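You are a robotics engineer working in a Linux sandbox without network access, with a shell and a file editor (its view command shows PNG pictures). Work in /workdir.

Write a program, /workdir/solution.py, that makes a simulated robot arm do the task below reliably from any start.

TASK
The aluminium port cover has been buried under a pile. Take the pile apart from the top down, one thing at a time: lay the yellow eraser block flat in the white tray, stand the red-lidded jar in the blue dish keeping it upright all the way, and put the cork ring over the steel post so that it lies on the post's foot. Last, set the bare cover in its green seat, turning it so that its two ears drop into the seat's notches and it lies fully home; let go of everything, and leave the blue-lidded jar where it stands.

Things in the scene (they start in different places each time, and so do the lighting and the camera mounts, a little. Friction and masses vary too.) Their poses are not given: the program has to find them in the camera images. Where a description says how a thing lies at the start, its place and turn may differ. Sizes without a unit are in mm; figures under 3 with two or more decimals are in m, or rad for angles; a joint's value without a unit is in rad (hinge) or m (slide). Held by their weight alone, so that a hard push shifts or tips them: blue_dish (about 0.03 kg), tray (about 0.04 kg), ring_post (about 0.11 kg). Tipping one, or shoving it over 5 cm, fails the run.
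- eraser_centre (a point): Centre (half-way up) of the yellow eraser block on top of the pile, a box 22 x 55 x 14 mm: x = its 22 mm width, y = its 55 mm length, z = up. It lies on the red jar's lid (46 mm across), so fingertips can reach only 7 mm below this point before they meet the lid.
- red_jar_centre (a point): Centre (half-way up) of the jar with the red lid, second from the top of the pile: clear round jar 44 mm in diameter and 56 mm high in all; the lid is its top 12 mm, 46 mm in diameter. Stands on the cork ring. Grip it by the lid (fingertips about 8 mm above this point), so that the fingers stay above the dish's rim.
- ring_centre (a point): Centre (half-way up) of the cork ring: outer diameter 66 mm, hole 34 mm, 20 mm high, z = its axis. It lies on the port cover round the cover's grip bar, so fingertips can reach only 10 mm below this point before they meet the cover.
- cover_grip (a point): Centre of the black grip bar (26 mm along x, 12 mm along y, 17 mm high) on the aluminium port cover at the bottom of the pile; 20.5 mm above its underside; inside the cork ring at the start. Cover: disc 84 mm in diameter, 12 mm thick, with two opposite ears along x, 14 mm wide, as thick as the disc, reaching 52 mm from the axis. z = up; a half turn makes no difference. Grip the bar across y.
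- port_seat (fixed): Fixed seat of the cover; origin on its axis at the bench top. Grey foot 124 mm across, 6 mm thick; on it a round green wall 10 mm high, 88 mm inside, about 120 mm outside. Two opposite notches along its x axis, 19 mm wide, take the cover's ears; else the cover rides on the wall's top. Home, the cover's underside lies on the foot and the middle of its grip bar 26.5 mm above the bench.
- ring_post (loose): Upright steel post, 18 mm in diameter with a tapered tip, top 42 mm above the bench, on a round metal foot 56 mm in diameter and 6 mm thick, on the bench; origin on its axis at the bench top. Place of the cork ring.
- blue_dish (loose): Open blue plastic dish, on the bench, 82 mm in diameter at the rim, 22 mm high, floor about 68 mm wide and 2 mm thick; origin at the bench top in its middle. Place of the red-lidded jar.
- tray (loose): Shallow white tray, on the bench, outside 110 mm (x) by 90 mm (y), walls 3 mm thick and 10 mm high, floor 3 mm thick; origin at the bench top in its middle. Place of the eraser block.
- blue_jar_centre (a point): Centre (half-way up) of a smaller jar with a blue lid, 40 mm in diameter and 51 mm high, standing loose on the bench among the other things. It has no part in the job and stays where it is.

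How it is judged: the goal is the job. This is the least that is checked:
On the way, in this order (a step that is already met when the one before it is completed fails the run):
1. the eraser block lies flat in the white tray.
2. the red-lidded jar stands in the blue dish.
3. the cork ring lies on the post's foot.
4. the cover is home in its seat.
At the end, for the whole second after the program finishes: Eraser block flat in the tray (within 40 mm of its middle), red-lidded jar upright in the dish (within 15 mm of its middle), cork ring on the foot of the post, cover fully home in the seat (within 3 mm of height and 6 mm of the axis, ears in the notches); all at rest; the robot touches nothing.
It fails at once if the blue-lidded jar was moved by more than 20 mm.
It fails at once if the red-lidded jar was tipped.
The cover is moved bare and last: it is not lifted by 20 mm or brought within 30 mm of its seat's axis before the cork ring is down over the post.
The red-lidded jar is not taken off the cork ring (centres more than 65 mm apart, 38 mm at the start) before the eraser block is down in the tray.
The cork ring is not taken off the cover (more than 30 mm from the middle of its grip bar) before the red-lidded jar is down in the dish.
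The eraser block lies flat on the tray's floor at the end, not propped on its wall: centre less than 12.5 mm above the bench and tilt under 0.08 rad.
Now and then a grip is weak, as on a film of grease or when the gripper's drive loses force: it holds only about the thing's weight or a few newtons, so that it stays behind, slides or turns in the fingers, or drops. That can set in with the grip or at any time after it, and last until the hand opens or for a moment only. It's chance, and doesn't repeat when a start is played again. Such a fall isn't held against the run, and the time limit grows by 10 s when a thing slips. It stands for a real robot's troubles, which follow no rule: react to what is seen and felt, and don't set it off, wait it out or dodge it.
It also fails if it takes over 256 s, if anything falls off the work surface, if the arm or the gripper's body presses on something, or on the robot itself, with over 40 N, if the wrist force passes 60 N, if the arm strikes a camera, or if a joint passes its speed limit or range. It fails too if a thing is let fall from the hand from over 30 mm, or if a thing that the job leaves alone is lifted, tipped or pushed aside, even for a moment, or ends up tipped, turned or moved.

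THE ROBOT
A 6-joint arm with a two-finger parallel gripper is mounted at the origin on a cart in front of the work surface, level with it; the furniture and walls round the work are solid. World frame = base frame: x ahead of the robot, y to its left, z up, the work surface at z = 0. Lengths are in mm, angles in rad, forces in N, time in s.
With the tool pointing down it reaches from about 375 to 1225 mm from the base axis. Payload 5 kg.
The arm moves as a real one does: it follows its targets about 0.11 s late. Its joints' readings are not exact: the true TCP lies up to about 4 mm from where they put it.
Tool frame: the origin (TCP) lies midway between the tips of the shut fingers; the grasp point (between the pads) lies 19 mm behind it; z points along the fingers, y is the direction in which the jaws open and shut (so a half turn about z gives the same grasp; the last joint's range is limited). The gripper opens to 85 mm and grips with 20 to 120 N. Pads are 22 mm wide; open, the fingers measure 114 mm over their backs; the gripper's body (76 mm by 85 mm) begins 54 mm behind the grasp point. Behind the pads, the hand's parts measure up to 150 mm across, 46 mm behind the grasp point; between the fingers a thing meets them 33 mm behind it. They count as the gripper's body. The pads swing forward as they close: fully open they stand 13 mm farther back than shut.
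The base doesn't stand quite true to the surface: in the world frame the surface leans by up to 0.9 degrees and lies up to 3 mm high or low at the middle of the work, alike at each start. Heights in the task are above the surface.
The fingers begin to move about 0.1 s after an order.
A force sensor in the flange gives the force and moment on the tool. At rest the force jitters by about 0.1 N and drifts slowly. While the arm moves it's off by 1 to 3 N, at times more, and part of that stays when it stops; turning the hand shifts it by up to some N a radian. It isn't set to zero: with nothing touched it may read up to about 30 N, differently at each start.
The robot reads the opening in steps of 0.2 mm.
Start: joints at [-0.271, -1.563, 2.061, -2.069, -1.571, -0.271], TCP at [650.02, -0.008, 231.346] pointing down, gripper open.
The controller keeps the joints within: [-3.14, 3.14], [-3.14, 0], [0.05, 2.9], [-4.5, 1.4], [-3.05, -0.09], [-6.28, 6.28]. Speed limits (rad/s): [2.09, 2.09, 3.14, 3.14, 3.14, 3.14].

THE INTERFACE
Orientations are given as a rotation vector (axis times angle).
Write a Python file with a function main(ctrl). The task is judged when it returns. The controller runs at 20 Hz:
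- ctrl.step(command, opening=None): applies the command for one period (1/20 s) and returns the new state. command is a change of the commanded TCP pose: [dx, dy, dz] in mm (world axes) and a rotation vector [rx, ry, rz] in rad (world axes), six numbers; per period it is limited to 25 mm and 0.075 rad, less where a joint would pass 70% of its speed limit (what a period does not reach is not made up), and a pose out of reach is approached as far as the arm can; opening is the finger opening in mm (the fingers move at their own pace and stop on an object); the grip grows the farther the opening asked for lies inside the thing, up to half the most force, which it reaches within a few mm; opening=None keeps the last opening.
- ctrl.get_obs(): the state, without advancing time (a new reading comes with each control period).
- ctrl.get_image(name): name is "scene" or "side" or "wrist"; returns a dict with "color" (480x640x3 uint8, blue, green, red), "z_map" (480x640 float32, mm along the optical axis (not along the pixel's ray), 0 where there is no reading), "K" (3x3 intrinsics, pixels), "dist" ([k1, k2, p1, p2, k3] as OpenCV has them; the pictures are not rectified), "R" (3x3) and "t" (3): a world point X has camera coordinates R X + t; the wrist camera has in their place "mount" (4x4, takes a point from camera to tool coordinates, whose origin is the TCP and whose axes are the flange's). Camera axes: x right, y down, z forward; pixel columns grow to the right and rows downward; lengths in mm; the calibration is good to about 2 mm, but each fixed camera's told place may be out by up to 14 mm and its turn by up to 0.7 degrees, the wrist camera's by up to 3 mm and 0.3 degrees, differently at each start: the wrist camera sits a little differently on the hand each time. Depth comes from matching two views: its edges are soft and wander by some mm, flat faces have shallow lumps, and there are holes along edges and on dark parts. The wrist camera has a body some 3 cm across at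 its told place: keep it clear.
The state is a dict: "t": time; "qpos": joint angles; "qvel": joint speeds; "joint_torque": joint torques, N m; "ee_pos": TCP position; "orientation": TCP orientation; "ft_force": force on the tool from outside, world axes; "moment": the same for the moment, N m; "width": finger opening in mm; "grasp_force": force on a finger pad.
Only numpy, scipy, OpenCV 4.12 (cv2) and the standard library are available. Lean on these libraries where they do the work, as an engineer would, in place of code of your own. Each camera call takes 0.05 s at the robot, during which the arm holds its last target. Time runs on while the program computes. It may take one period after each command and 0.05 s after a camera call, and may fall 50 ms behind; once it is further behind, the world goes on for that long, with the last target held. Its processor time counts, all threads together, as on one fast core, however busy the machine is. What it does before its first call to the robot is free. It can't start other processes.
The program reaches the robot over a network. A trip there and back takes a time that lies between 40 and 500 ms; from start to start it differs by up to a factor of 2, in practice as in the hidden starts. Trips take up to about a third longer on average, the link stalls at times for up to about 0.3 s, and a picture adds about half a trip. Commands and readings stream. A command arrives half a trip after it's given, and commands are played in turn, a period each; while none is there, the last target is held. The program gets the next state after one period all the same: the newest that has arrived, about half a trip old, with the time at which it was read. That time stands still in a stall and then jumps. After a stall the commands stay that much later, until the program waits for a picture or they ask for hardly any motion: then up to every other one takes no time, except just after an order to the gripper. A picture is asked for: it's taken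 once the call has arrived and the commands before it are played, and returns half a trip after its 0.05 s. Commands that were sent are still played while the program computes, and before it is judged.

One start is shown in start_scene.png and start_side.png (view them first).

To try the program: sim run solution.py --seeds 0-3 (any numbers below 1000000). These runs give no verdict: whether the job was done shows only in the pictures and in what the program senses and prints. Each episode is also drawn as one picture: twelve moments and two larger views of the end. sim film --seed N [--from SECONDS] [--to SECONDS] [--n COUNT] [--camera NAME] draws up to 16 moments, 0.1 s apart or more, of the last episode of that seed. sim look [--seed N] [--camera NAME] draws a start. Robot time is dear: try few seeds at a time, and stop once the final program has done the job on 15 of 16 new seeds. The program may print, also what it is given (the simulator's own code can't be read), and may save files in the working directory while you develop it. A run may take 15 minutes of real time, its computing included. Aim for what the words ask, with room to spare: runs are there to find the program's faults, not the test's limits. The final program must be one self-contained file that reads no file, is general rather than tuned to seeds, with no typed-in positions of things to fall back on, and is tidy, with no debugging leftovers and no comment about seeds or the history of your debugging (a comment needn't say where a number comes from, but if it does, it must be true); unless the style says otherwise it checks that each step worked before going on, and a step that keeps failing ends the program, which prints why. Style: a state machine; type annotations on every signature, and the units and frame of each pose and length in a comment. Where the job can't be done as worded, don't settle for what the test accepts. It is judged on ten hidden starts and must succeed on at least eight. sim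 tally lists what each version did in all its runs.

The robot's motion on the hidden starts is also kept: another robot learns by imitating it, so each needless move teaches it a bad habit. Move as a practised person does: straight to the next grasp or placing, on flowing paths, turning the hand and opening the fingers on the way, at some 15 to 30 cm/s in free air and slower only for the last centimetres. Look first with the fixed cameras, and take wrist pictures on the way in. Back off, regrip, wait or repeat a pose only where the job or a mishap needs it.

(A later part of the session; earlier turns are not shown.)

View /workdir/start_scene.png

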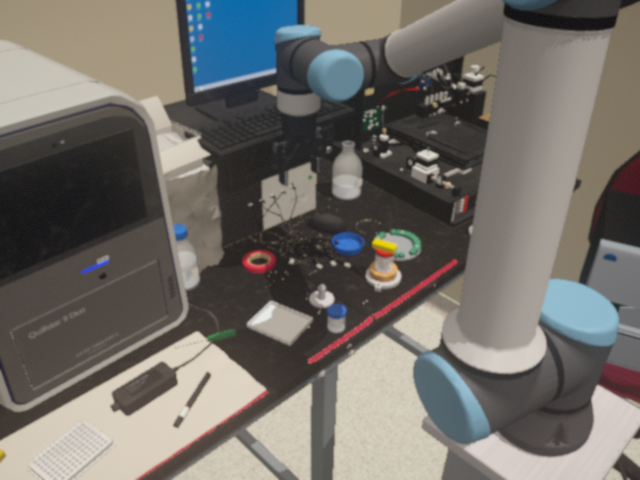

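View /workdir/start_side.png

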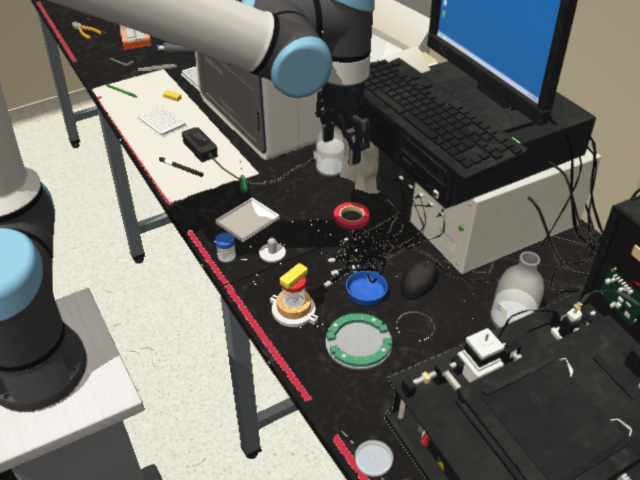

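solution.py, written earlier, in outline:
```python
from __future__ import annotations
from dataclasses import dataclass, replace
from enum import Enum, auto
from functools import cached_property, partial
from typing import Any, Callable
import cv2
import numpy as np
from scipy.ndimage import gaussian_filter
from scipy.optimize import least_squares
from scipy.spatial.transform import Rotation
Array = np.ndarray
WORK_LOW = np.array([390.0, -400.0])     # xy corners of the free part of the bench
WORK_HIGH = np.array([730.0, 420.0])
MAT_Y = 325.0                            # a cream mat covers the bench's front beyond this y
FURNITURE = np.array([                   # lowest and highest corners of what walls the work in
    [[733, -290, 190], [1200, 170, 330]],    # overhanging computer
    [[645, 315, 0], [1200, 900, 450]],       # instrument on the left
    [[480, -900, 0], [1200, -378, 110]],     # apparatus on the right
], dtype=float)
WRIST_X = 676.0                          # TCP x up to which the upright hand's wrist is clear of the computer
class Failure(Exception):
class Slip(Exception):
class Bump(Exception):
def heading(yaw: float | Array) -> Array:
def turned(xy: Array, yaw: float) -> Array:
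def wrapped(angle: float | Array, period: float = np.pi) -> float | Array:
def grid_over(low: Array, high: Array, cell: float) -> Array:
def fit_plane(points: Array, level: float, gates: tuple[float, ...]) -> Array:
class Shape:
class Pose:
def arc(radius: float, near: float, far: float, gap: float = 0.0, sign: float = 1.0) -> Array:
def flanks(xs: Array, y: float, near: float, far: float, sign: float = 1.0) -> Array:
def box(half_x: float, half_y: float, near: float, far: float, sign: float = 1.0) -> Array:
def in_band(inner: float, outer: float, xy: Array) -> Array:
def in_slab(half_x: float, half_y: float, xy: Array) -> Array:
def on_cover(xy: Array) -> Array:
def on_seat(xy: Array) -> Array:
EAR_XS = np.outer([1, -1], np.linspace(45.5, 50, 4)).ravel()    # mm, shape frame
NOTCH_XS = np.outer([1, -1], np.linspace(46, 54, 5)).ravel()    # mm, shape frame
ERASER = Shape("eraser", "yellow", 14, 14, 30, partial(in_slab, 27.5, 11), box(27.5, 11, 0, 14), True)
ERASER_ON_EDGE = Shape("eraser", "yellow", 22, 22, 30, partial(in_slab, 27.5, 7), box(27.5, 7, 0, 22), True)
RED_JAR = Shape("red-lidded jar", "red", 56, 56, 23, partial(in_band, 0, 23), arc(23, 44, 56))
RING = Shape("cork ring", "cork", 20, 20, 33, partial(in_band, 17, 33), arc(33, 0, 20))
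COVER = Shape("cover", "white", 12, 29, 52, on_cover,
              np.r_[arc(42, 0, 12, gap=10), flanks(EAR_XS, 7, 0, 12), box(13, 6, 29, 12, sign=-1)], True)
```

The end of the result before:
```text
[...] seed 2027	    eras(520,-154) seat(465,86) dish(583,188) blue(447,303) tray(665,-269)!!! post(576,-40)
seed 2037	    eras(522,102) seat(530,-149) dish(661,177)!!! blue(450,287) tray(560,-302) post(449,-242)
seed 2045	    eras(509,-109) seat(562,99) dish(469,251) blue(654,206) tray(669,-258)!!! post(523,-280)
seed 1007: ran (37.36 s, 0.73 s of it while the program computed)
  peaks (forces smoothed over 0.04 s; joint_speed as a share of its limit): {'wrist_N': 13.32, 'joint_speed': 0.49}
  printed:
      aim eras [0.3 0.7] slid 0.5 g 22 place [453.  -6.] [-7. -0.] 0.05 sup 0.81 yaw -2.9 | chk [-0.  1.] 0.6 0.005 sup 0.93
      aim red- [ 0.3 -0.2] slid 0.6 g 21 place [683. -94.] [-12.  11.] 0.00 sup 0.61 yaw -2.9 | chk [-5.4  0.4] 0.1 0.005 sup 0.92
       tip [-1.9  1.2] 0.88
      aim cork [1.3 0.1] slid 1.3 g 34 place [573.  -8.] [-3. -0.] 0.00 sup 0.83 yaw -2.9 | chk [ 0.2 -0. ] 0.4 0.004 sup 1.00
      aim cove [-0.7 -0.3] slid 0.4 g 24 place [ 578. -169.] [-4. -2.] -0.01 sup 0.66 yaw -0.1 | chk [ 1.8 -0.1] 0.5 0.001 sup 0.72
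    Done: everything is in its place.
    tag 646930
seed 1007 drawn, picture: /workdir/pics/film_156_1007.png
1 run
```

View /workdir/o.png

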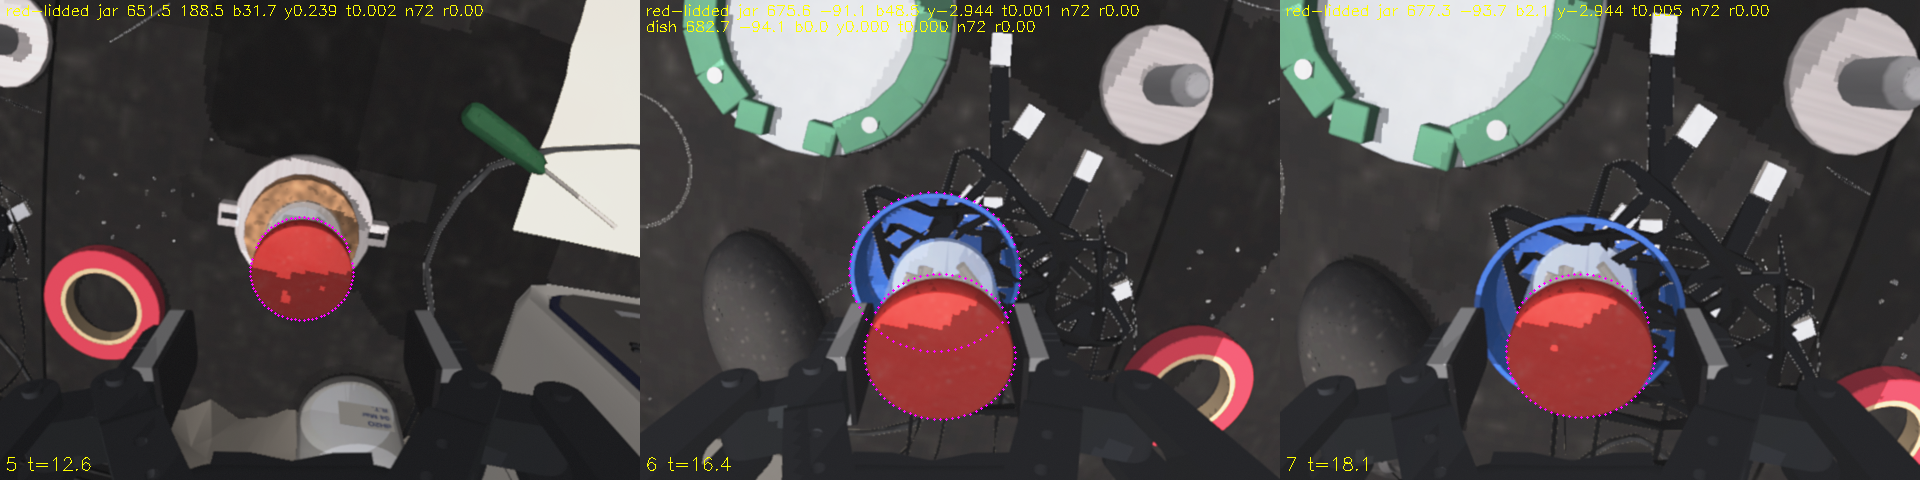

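```bash
cd /workdir; for s in 2020 2025 2006 2002 2027; do sim run dev.py --seeds $s-$s | grep -vE "File|\^\^|drawn|1 run" > log_$s.txt & done; wait; cat log_2020.txt log_2025.txt log_2006.txt log_2002.txt log_2027.txt
```

```text
seed 2020: ran (35.84 s, 0.64 s of it while the program computed)
  peaks (forces smoothed over 0.04 s; joint_speed as a share of its limit): {'wrist_N': 8.61, 'joint_speed': 0.35}
  printed:
      aim eras [ 0.1 -1.9] slid -0.1 g 22 place [483.  41.] [3. 8.] -0.08 sup 0.67 yaw -1.2 | chk [1.6 0.8] 0.7 0.002 sup 1.00
      aim red- [0.6 0. ] slid 0.2 g 21 place [649. 192.] [-6.  2.] 0.00 sup 0.79 yaw -3.0 | chk [-0.3  0.5] 0.5 0.002 sup 1.00
       tip [-0.9 -0.1] 0.92
      aim cork [0.5 0.1] slid 0.6 g 26 place [ 550. -159.] [2. 1.] 0.00 sup 0.75 yaw -3.0 | chk [0.  0.1] 0.6 0.003 sup 1.00
      aim cove [0.4 0.1] slid 0.4 g 25 place [ 463. -295.] [-1.  3.] 0.08 sup 0.64 yaw -2.6 | chk [-1.1 -0.3] 0.6 0.002 sup 0.66
    Done: everything is in its place.
    tag 610334
seed 2025: ran (43.57 s, 0.68 s of it while the program computed)
  peaks (forces smoothed over 0.04 s; joint_speed as a share of its limit): {'wrist_N': 6.28, 'joint_speed': 0.47}
  printed:
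      aim eras [ 0.2 -1.6] slid 0.2 g 22 place [ 509. -157.] [-7. -6.] -0.09 sup 0.67 yaw 1.2 | chk [-1.3  0.7] 0.6 0.006 sup 1.00
      aim red- [0.6 0. ] slid 0.3 g 21 place [481. -26.] [-13.  -1.] 0.00 sup 0.76 yaw 1.2 | chk [0.2 0.2] 0.4 0.003 sup 1.00
       tip [0. 0.] 0.92
      aim cork [ 0.4 -0.2] slid 0.4 g 16 place [673. -92.] [-9.  3.] 0.00 sup 0.00 yaw 1.4 | chk [0.1 0.1] 0.3 0.001 sup 0.42
      aim cove [0.7 0.1] slid 0.2 g 25 place [568.  94.] [-3. -4.] -0.02 sup 0.69 yaw 3.9 | chk [-0.6 -0.3] 0.6 0.000 sup 0.53
    Done: everything is in its place.
    tag 834904
seed 2006: ran (38.06 s, 0.62 s of it while the program computed)
  peaks (forces smoothed over 0.04 s; joint_speed as a share of its limit): {'wrist_N': 10.53, 'joint_speed': 0.3}
  printed:
      aim eras [0.1 1.4] slid 0.1 g 22 place [541. -35.] [-3.  2.] 0.02 sup 0.69 yaw -1.2 | chk [-1.4 -0.3] 0.6 0.005 sup 1.00
      aim red- [ 0.3 -0. ] slid 0.3 g 21 place [673. 182.] [-10.   2.] 0.00 sup 0.76 yaw -1.2 | chk [-0.5 -0.2] 0.4 0.002 sup 1.00
       tip [2.2 0.1] 0.9
      aim cork [1.7 0.2] slid 0.7 g 28 place [ 457. -372.] [-7.  3.] 0.00 sup 0.75 yaw -0.9 | chk [-0.3  0.1] 0.5 0.004 sup 1.00
      aim cove [1.  0.1] slid 0.1 g 24 place [494. 187.] [-4.  0.] 0.10 sup 0.63 yaw 0.0 | chk [ 0.2 -0.1] 0.6 0.002 sup 0.63
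    Done: everything is in its place.
    tag 064259
seed 2002: ran (38.94 s, 0.62 s of it while the program computed)
  peaks (forces smoothed over 0.04 s; joint_speed as a share of its limit): {'wrist_N': 4.76, 'joint_speed': 0.33}
  printed:
      aim eras [0.1 0.6] slid 0.3 g 22 place [458. 291.] [8. 5.] 0.01 sup 0.74 yaw -0.9 | chk [-0.5 -0.4] 0.5 0.011 sup 1.00
      aim red- [-0.8 -0.1] slid 0.4 g 21 place [450. -61.] [-2. -2.] 0.00 sup 0.78 yaw -0.9 | chk [-0.2  0.2] 0.3 0.002 sup 0.83
       tip [ 1.  -0.3] 0.88
      aim cork [ 0.2 -0.1] slid 0.5 g 15 place [689. 189.] [ 8. -5.] 0.00 sup 0.89 yaw -1.5 | chk [-2.3 -0.1] 0.4 0.001 sup 1.00
      aim cove [-0.2 -0.1] slid 0.3 g 25 place [554. 127.] [ 8. -5.] 0.07 sup 0.61 yaw -3.4 | chk [-1.5  0.3] 0.5 0.002 sup 0.68
    Done: everything is in its place.
    tag 606923
seed 2027: ran (35.63 s, 0.92 s of it while the program computed)
  peaks (forces smoothed over 0.04 s; joint_speed as a share of its limit): {'wrist_N': 14.71, 'joint_speed': 0.35}
  printed:
      aim eras [0.1 0.9] slid 0.2 g 21 place [ 643. -266.] [-13.   7.] 0.38 sup 0.76 yaw -0.7 | chk [ 0.  -1.2] 0.5 0.006 sup 0.98
      aim red- [0.5 0. ] slid 0.4 g 20 place [565. 186.] [-9.  1.] 0.00 sup 0.74 yaw -0.4 | chk [-0.3 -0.3] 0.3 0.007 sup 1.00
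       tip [ 0.9 -0.1] 0.89
      aim cork [1.6 0.1] slid 1.1 g 33 place [565. -44.] [-2. -1.] 0.00 sup 0.78 yaw -0.4 | chk [-0.2  0.1] 0.5 0.001 sup 1.00
      aim cove [-0.5 -0.1] slid 0.3 g 24 place [454.  84.] [-1.  1.] 0.03 sup 0.64 yaw 0.3 | chk [1.7 0.2] 0.6 0.001 sup 0.69
    Done: everything is in its place.
    tag 121784
```

```bash
cd /workdir; cat > m.py <<'E'
import pickle,glob,os
from solution import *
BAR=replace(COVER,edges=box(13,6,29,12,sign=-1))
OUT=replace(SEAT,edges=np.r_[arc(44.6,16,16,gap=22,sign=-1),flanks(NOTCH_XS,9.5,6,16,sign=-1)])
for f in sorted(glob.glob('d/r_*'),key=os.path.getmtime)[-22:]:
    log,ims,dbg=pickle.load(open(f,'rb'))
    if not dbg or dbg[-1][1]!='cover': continue
    def view(i):
        n,im,o,_=ims[i];T=Rotation.from_rotvec(o['orientation']).as_matrix()
        return View(im,T@im['mount'][:3,:3],o['ee_pos']+T@im['mount'][:3,3]),np.arctan2(T[1,0],T[0,0])
    v,yaw=view(-1);d=dbg[-1]
    c=v.measure(COVER,Pose(d[2],6,yaw),8,0);b=v._fit_edges(BAR,c);s=v.locate(SEAT,Pose(d[2],0,yaw),8,0)
    print(f[-10:-4],turned(c.xy-s.xy,-yaw).round(1),turned(b.xy-s.xy,-yaw).round(1),round(wrapped(s.yaw-yaw),3))
E
python3 m.py
```

```text
580558 [ 0.1 -0.1] [-0.2 -0.1] 0.02
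834812 [0.8 0.2] [0.6 0.2] 0.003
265231 [ 1.2 -0.1] [ 0.9 -0.1] 0.003
399557 [ 2.3 -0.1] [ 0.1 -0. ] 0.01
660350 [ 1.2 -0.3] [ 1.1 -0.3] -0.001
358201 [ 1.3 -0.7] [-0.5 -0.6] 0.004
334618 [1.7 0.1] [1.6 0.1] 0.006
903836 [ 1.9 -1.2] [ 0.1 -1.3] -0.0
877167 [ 0.9 -0.2] [-1.1 -0.3] -0.001
047628 [ 0.8 -0.6] [ 0.6 -0.6] 0.0
192334 [2.  0.2] [1.9 0.3] -0.003
323304 [-0.1 -0.2] [-0.2 -0.2] 0.003
Traceback (most recent call last):
  File "/workdir/m.py", line 11, in <module>
    v,yaw=view(-1);d=dbg[-1]
          ~~~~^^^^
  File "/workdir/m.py", line 9, in view
    n,im,o,_=ims[i];T=Rotation.from_rotvec(o['orientation']).as_matrix()
                                           ~^^^^^^^^^^^^^^^
KeyError: 'orientation'
```

```bash
cd /workdir; cat > m.py <<'E'
import pickle,glob,os
from solution import *
out=[]
for tag in ['192334','334618','399557','121784','646930','877167']:
    log,ims,dbg=pickle.load(open(f'd/r_{tag}.pkl','rb'))
    n,im,o,_=ims[-1];T=Rotation.from_rotvec(o['orientation']).as_matrix()
    v=View(im,T@im['mount'][:3,:3],o['ee_pos']+T@im['mount'][:3,3]);yaw=np.arctan2(T[1,0],T[0,0])
    g=grid_over(np.full(2,-65.),np.full(2,65.),.22)[::-1,::-1]
    out.append(cv2.remap(v.colour,v.project(turned(g,yaw)+dbg[-1][2],17),None,1))
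cv2.imwrite('o.png',np.vstack([np.hstack(out[:3]),np.hstack(out[3:])]))
E
python3 m.py
```

View /workdir/o.png

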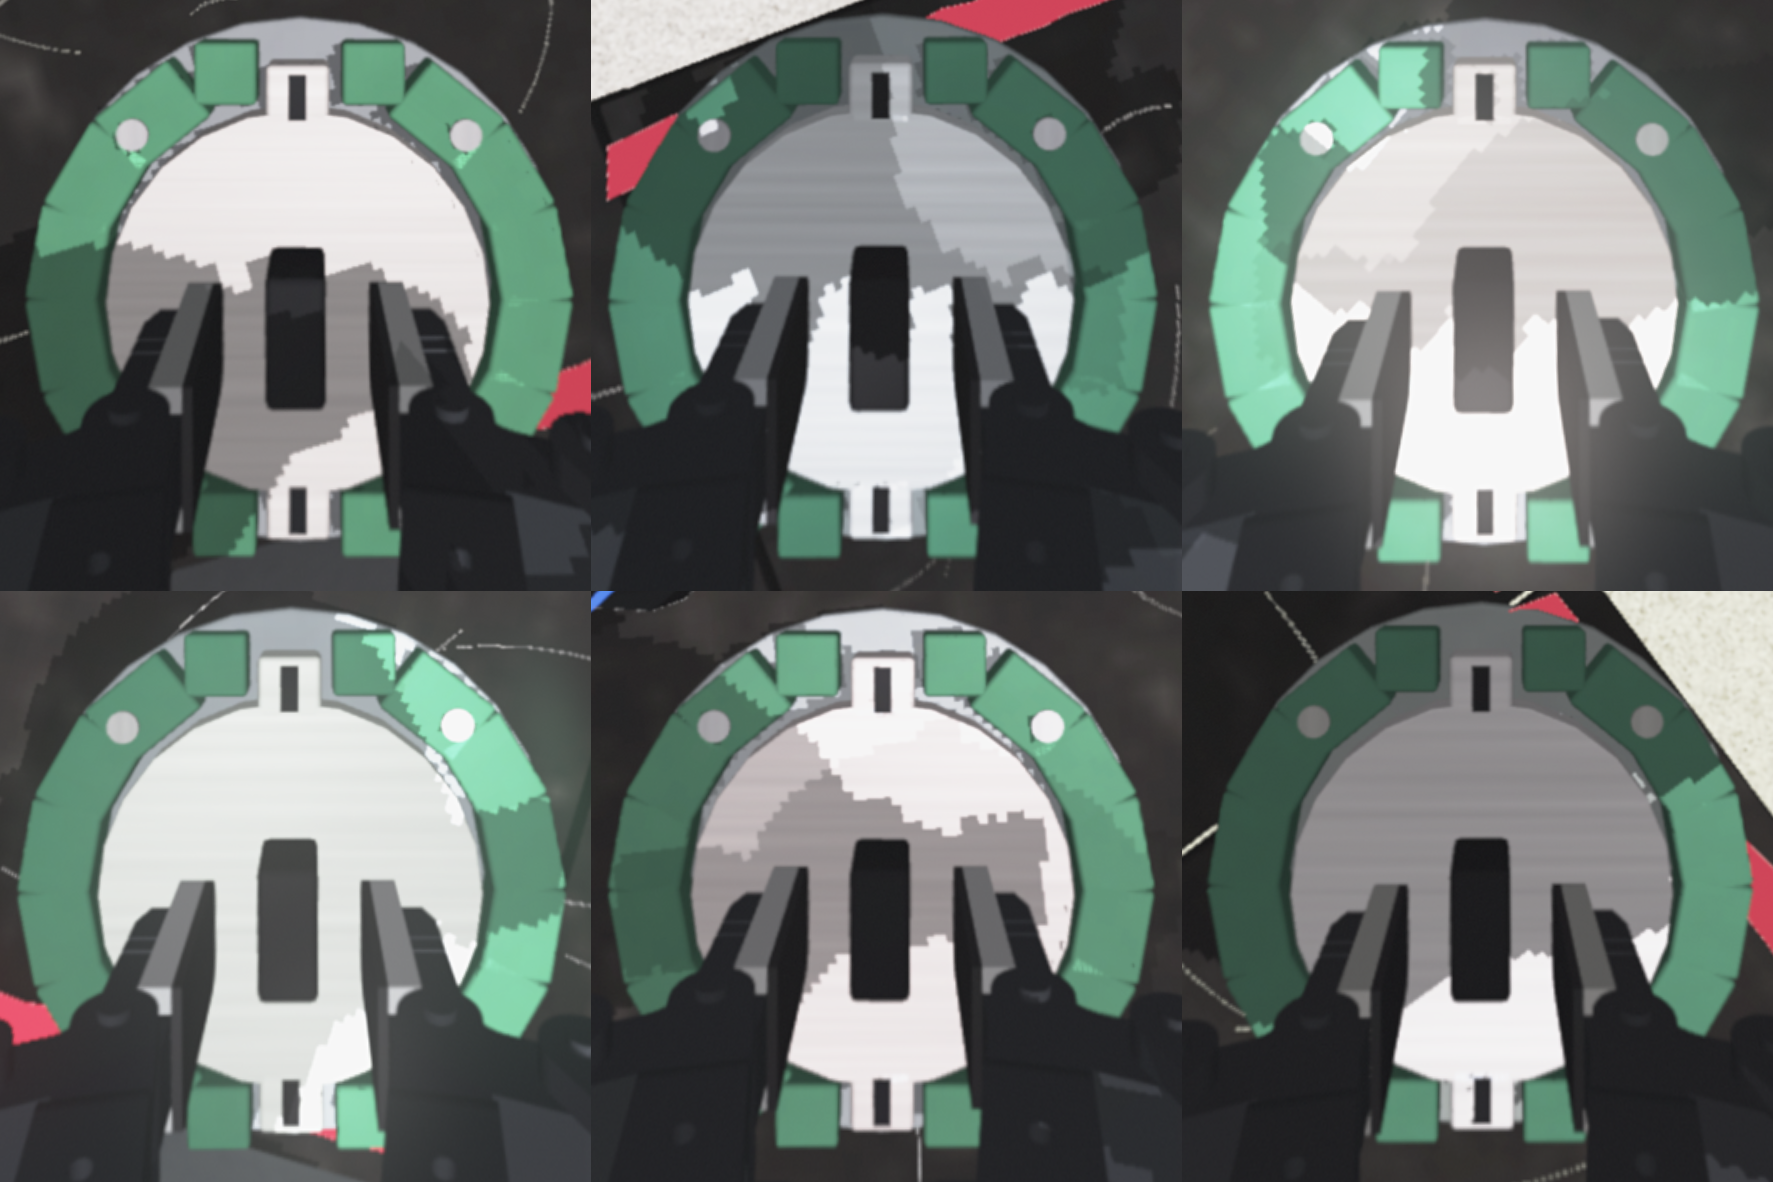

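```bash
cd /workdir; python3 -m pyflakes solution.py 2>&1 | head -3; awk 'length>124' solution.py; grep -nE "lambda|print\(|seed|DBG" solution.py; sim run solution.py --seeds 3000-3007 | grep -v drawn; sim run solution.py --seeds 3008-3015 | grep -v drawn; ls -t pics | head -16
```

```text
844:        print("Done: everything is in its place.")
855:        print(f"{self.arm.state['t']:.1f} s: {message}")
974:        print(f"Stopped: {failure}.")
seed 3000: ran (35.44 s, 0.85 s of it while the program computed)
  peaks (forces smoothed over 0.04 s; joint_speed as a share of its limit): {'wrist_N': 14.38, 'joint_speed': 0.47}
  printed:
    Done: everything is in its place.
seed 3001: ran (37.68 s, 0.88 s of it while the program computed)
  peaks (forces smoothed over 0.04 s; joint_speed as a share of its limit): {'wrist_N': 10.57, 'joint_speed': 0.48}
  printed:
    Done: everything is in its place.
seed 3002: ran (38.03 s, 0.71 s of it while the program computed)
  peaks (forces smoothed over 0.04 s; joint_speed as a share of its limit): {'wrist_N': 7.3, 'joint_speed': 0.44}
  printed:
    Done: everything is in its place.
seed 3003: ran (37.74 s, 0.78 s of it while the program computed)
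  peaks (forces smoothed over 0.04 s; joint_speed as a share of its limit): {'wrist_N': 16.24, 'joint_speed': 0.52}
  printed:
    Done: everything is in its place.
seed 3004: ran (40.54 s, 0.68 s of it while the program computed)
  peaks (forces smoothed over 0.04 s; joint_speed as a share of its limit): {'wrist_N': 10.22, 'joint_speed': 0.42}
  printed:
    Done: everything is in its place.
seed 3005: ran (37.29 s, 0.72 s of it while the program computed)
  peaks (forces smoothed over 0.04 s; joint_speed as a share of its limit): {'wrist_N': 15.76, 'joint_speed': 0.41}
  printed:
    Done: everything is in its place.
seed 3006: ran (37.53 s, 0.8 s of it while the program computed)
  peaks (forces smoothed over 0.04 s; joint_speed as a share of its limit): {'wrist_N': 9.73, 'joint_speed': 0.49}
  printed:
    Done: everything is in its place.
seed 3007: ran (50.84 s, 1.12 s of it while the program computed)
  peaks (forces smoothed over 0.04 s; joint_speed as a share of its limit): {'wrist_N': 11.88, 'joint_speed': 0.42}
  printed:
    23.9 s: the cork ring slipped from the fingers
    38.8 s: the cover slipped from the fingers
    Done: everything is in its place.
8 run
seed 3008: ran (48.1 s, 0.86 s of it while the program computed)
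  peaks (forces smoothed over 0.04 s; joint_speed as a share of its limit): {'wrist_N': 35.27, 'joint_speed': 0.52}
  printed:
    34.7 s: the cover slipped from the fingers
    Done: everything is in its place.
seed 3009: ran (33.45 s, 0.48 s of it while the program computed)
  peaks (forces smoothed over 0.04 s; joint_speed as a share of its limit): {'wrist_N': 18.1, 'joint_speed': 0.53}
  printed:
    Done: everything is in its place.
seed 3010: ran (40.23 s, 0.42 s of it while the program computed)
  peaks (forces smoothed over 0.04 s; joint_speed as a share of its limit): {'wrist_N': 16.1, 'joint_speed': 0.37}
  printed:
    Done: everything is in its place.
seed 3011: ran (37.48 s, 0.47 s of it while the program computed)
  peaks (forces smoothed over 0.04 s; joint_speed as a share of its limit): {'wrist_N': 13.99, 'joint_speed': 0.34}
  printed:
    Done: everything is in its place.
seed 3012: ran (45.33 s, 1.38 s of it while the program computed)
  peaks (forces smoothed over 0.04 s; joint_speed as a share of its limit): {'wrist_N': 13.47, 'joint_speed': 0.36}
  printed:
    32.8 s: the cover slipped from the fingers
    Done: everything is in its place.
seed 3013: ran (40.94 s, 0.96 s of it while the program computed)
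  peaks (forces smoothed over 0.04 s; joint_speed as a share of its limit): {'wrist_N': 19.97, 'joint_speed': 0.39}
  printed:
    Done: everything is in its place.
seed 3014: ran (37.63 s, 0.64 s of it while the program computed)
  peaks (forces smoothed over 0.04 s; joint_speed as a share of its limit): {'wrist_N': 9.47, 'joint_speed': 0.48}
  printed:
    Done: everything is in its place.
seed 3015: ran (37.94 s, 0.71 s of it while the program computed)
  peaks (forces smoothed over 0.04 s; joint_speed as a share of its limit): {'wrist_N': 12.69, 'joint_speed': 0.46}
  printed:
    Done: everything is in its place.
8 run
film_177_3015.png
film_177_3014.png
film_177_3013.png
film_177_3012.png
film_177_3011.png
film_177_3010.png
film_177_3009.png
film_177_3008.png
film_169_3007.png
film_169_3006.png
film_169_3005.png
film_169_3004.png
film_169_3003.png
film_169_3002.png
film_169_3001.png
film_169_3000.png
```

```bash
cd /workdir; python3 - <<'E'
import cv2,glob,numpy as np
fs=sorted(glob.glob('pics/film_*_30[01]?.png'),key=lambda f:f[-8:])
o=[cv2.resize(cv2.imread(f)[675+130:675+410,600+130:600+450],None,fx=1.5,fy=1.5,interpolation=cv2.INTER_CUBIC) for f in fs]
cv2.imwrite('o.png',np.vstack([np.hstack(o[i:i+4]) for i in range(0,16,4)]))
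E
sim film --seed 3008 --from 31.5 --to 46.5 --n 16 --camera wrist; sim tally | tail -30
```

View /workdir/o.png

```text
picture: /workdir/pics/part_0_3008.png
versions 1-10: 62 runs
version 11, dev2.py: 4 runs, on seeds 16-19; peak wrist force 62 N, highest fall 88 mm, largest shift of a thing to be left alone 0 mm
version 12, dev.py: 12 runs, on seeds 8-11,20-21,28-31,34-35; peak wrist force 14 N, highest fall 0 mm, largest shift of a thing to be left alone 0 mm
version 13, dev2.py: 4 runs, on seeds 16-19; peak wrist force 91 N, highest fall 772 mm, largest shift of a thing to be left alone 0 mm
version 14, solution.py: 8 runs, on seeds 1000-1007; peak wrist force 16 N, highest fall 0 mm, largest shift of a thing to be left alone 0 mm
version 15, dev.py: 1 runs, on seeds 1007; peak wrist force 3 N, highest fall 0 mm, largest shift of a thing to be left alone 0 mm
version 16, dev3.py: 1 runs, on seeds 0; peak wrist force 2 N, highest fall 0 mm, largest shift of a thing to be left alone 0 mm
version 17, dev3.py: 1 runs, on seeds 0; peak wrist force 2 N, highest fall 0 mm, largest shift of a thing to be left alone 0 mm
version 18, dev3.py: 1 runs, on seeds 0; peak wrist force 43 N, highest fall 0 mm, largest shift of a thing to be left alone 0 mm
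version 19, dev3.py: 1 runs, on seeds 0; peak wrist force 2 N, highest fall 0 mm, largest shift of a thing to be left alone 0 mm
version 20, dev3.py: 60 runs, on seeds 2000-2059; peak wrist force 0 N, highest fall 0 mm, largest shift of a thing to be left alone 0 mm
version 21, dev.py: 6 runs, on seeds 1007,2002,2006,2020,2025,2027; peak wrist force 15 N, highest fall 1 mm, largest shift of a thing to be left alone 0 mm
version 22, solution.py as it stands: 16 runs, on seeds 3000-3015; peak wrist force 35 N, highest fall 11 mm, largest shift of a thing to be left alone 0 mm
```

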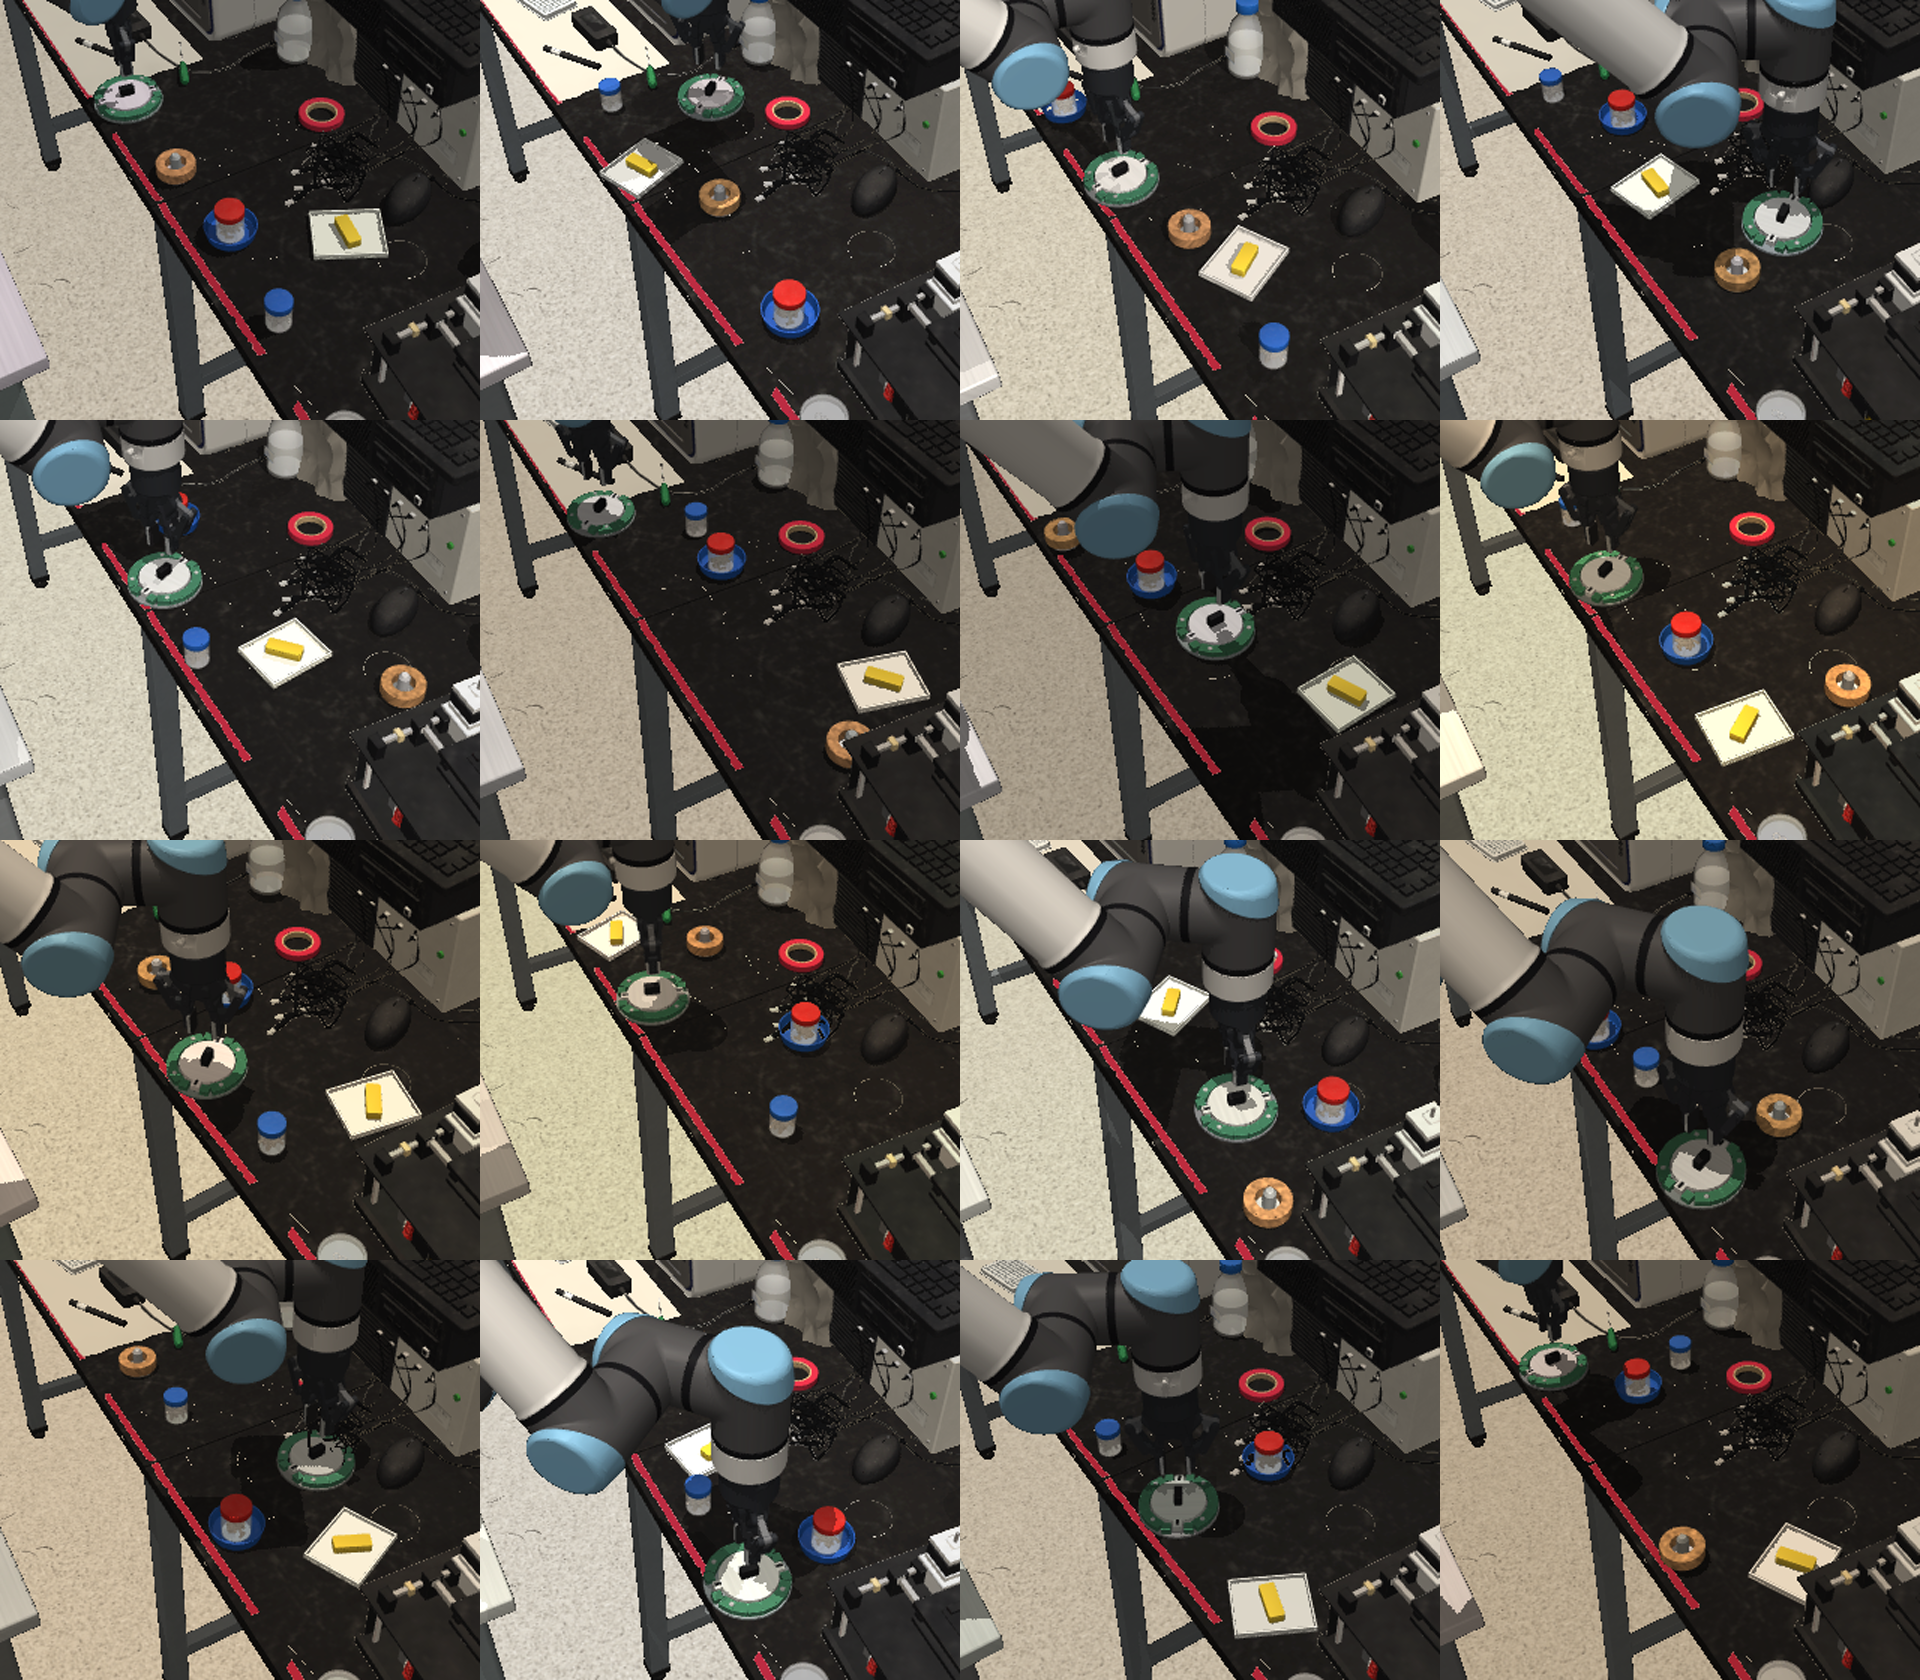

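View /workdir/pics/part_0_3008.png

```bash
cd /workdir; mkdir -p scratch; mv p_*.py dev*.py v*.py c1.py u.py m.py pl.py gl.py lg.py show.py grab.py t1.py log_*.txt a.png b.png o*.png all_*.png d scratch/; rm -rf __pycache__; ls
```

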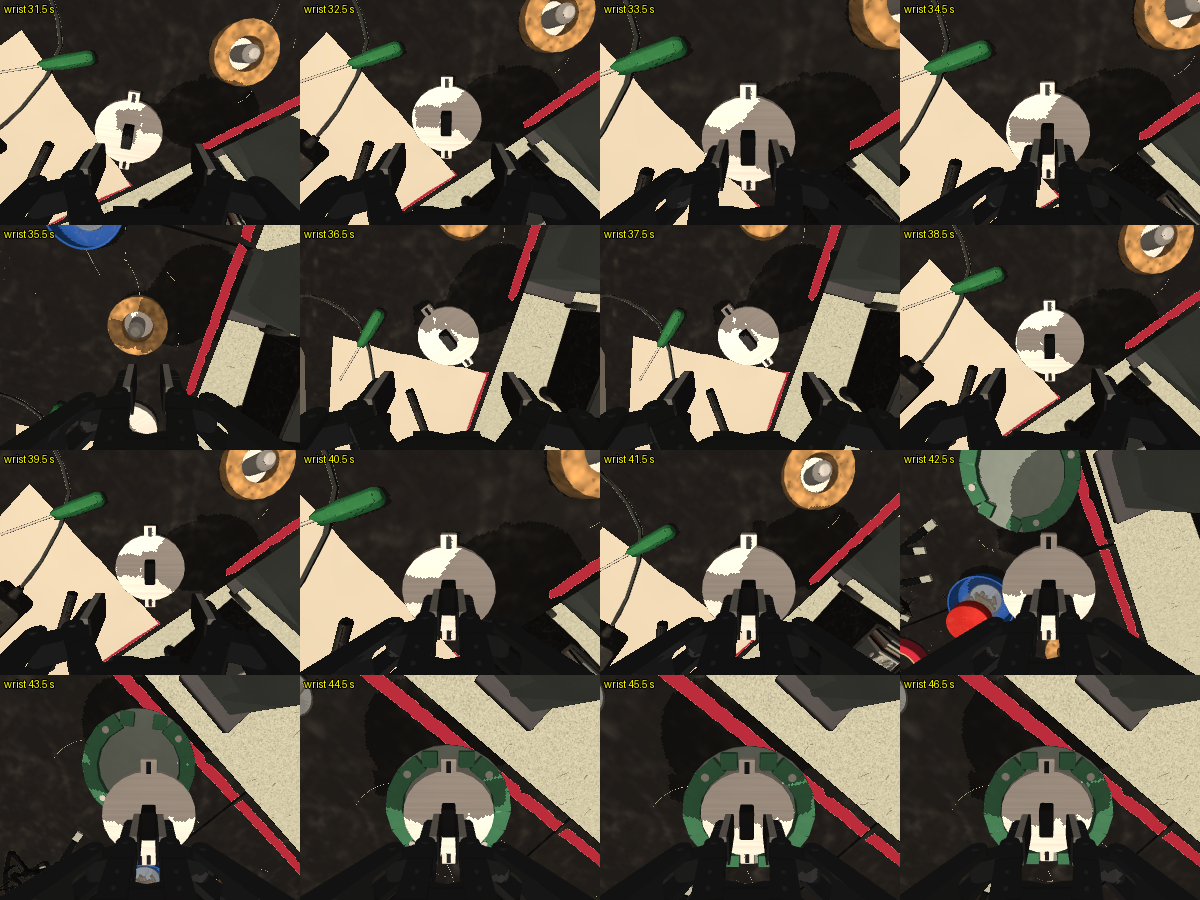

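```text
pics
scratch
solution.py
start_scene.png
start_side.png
```

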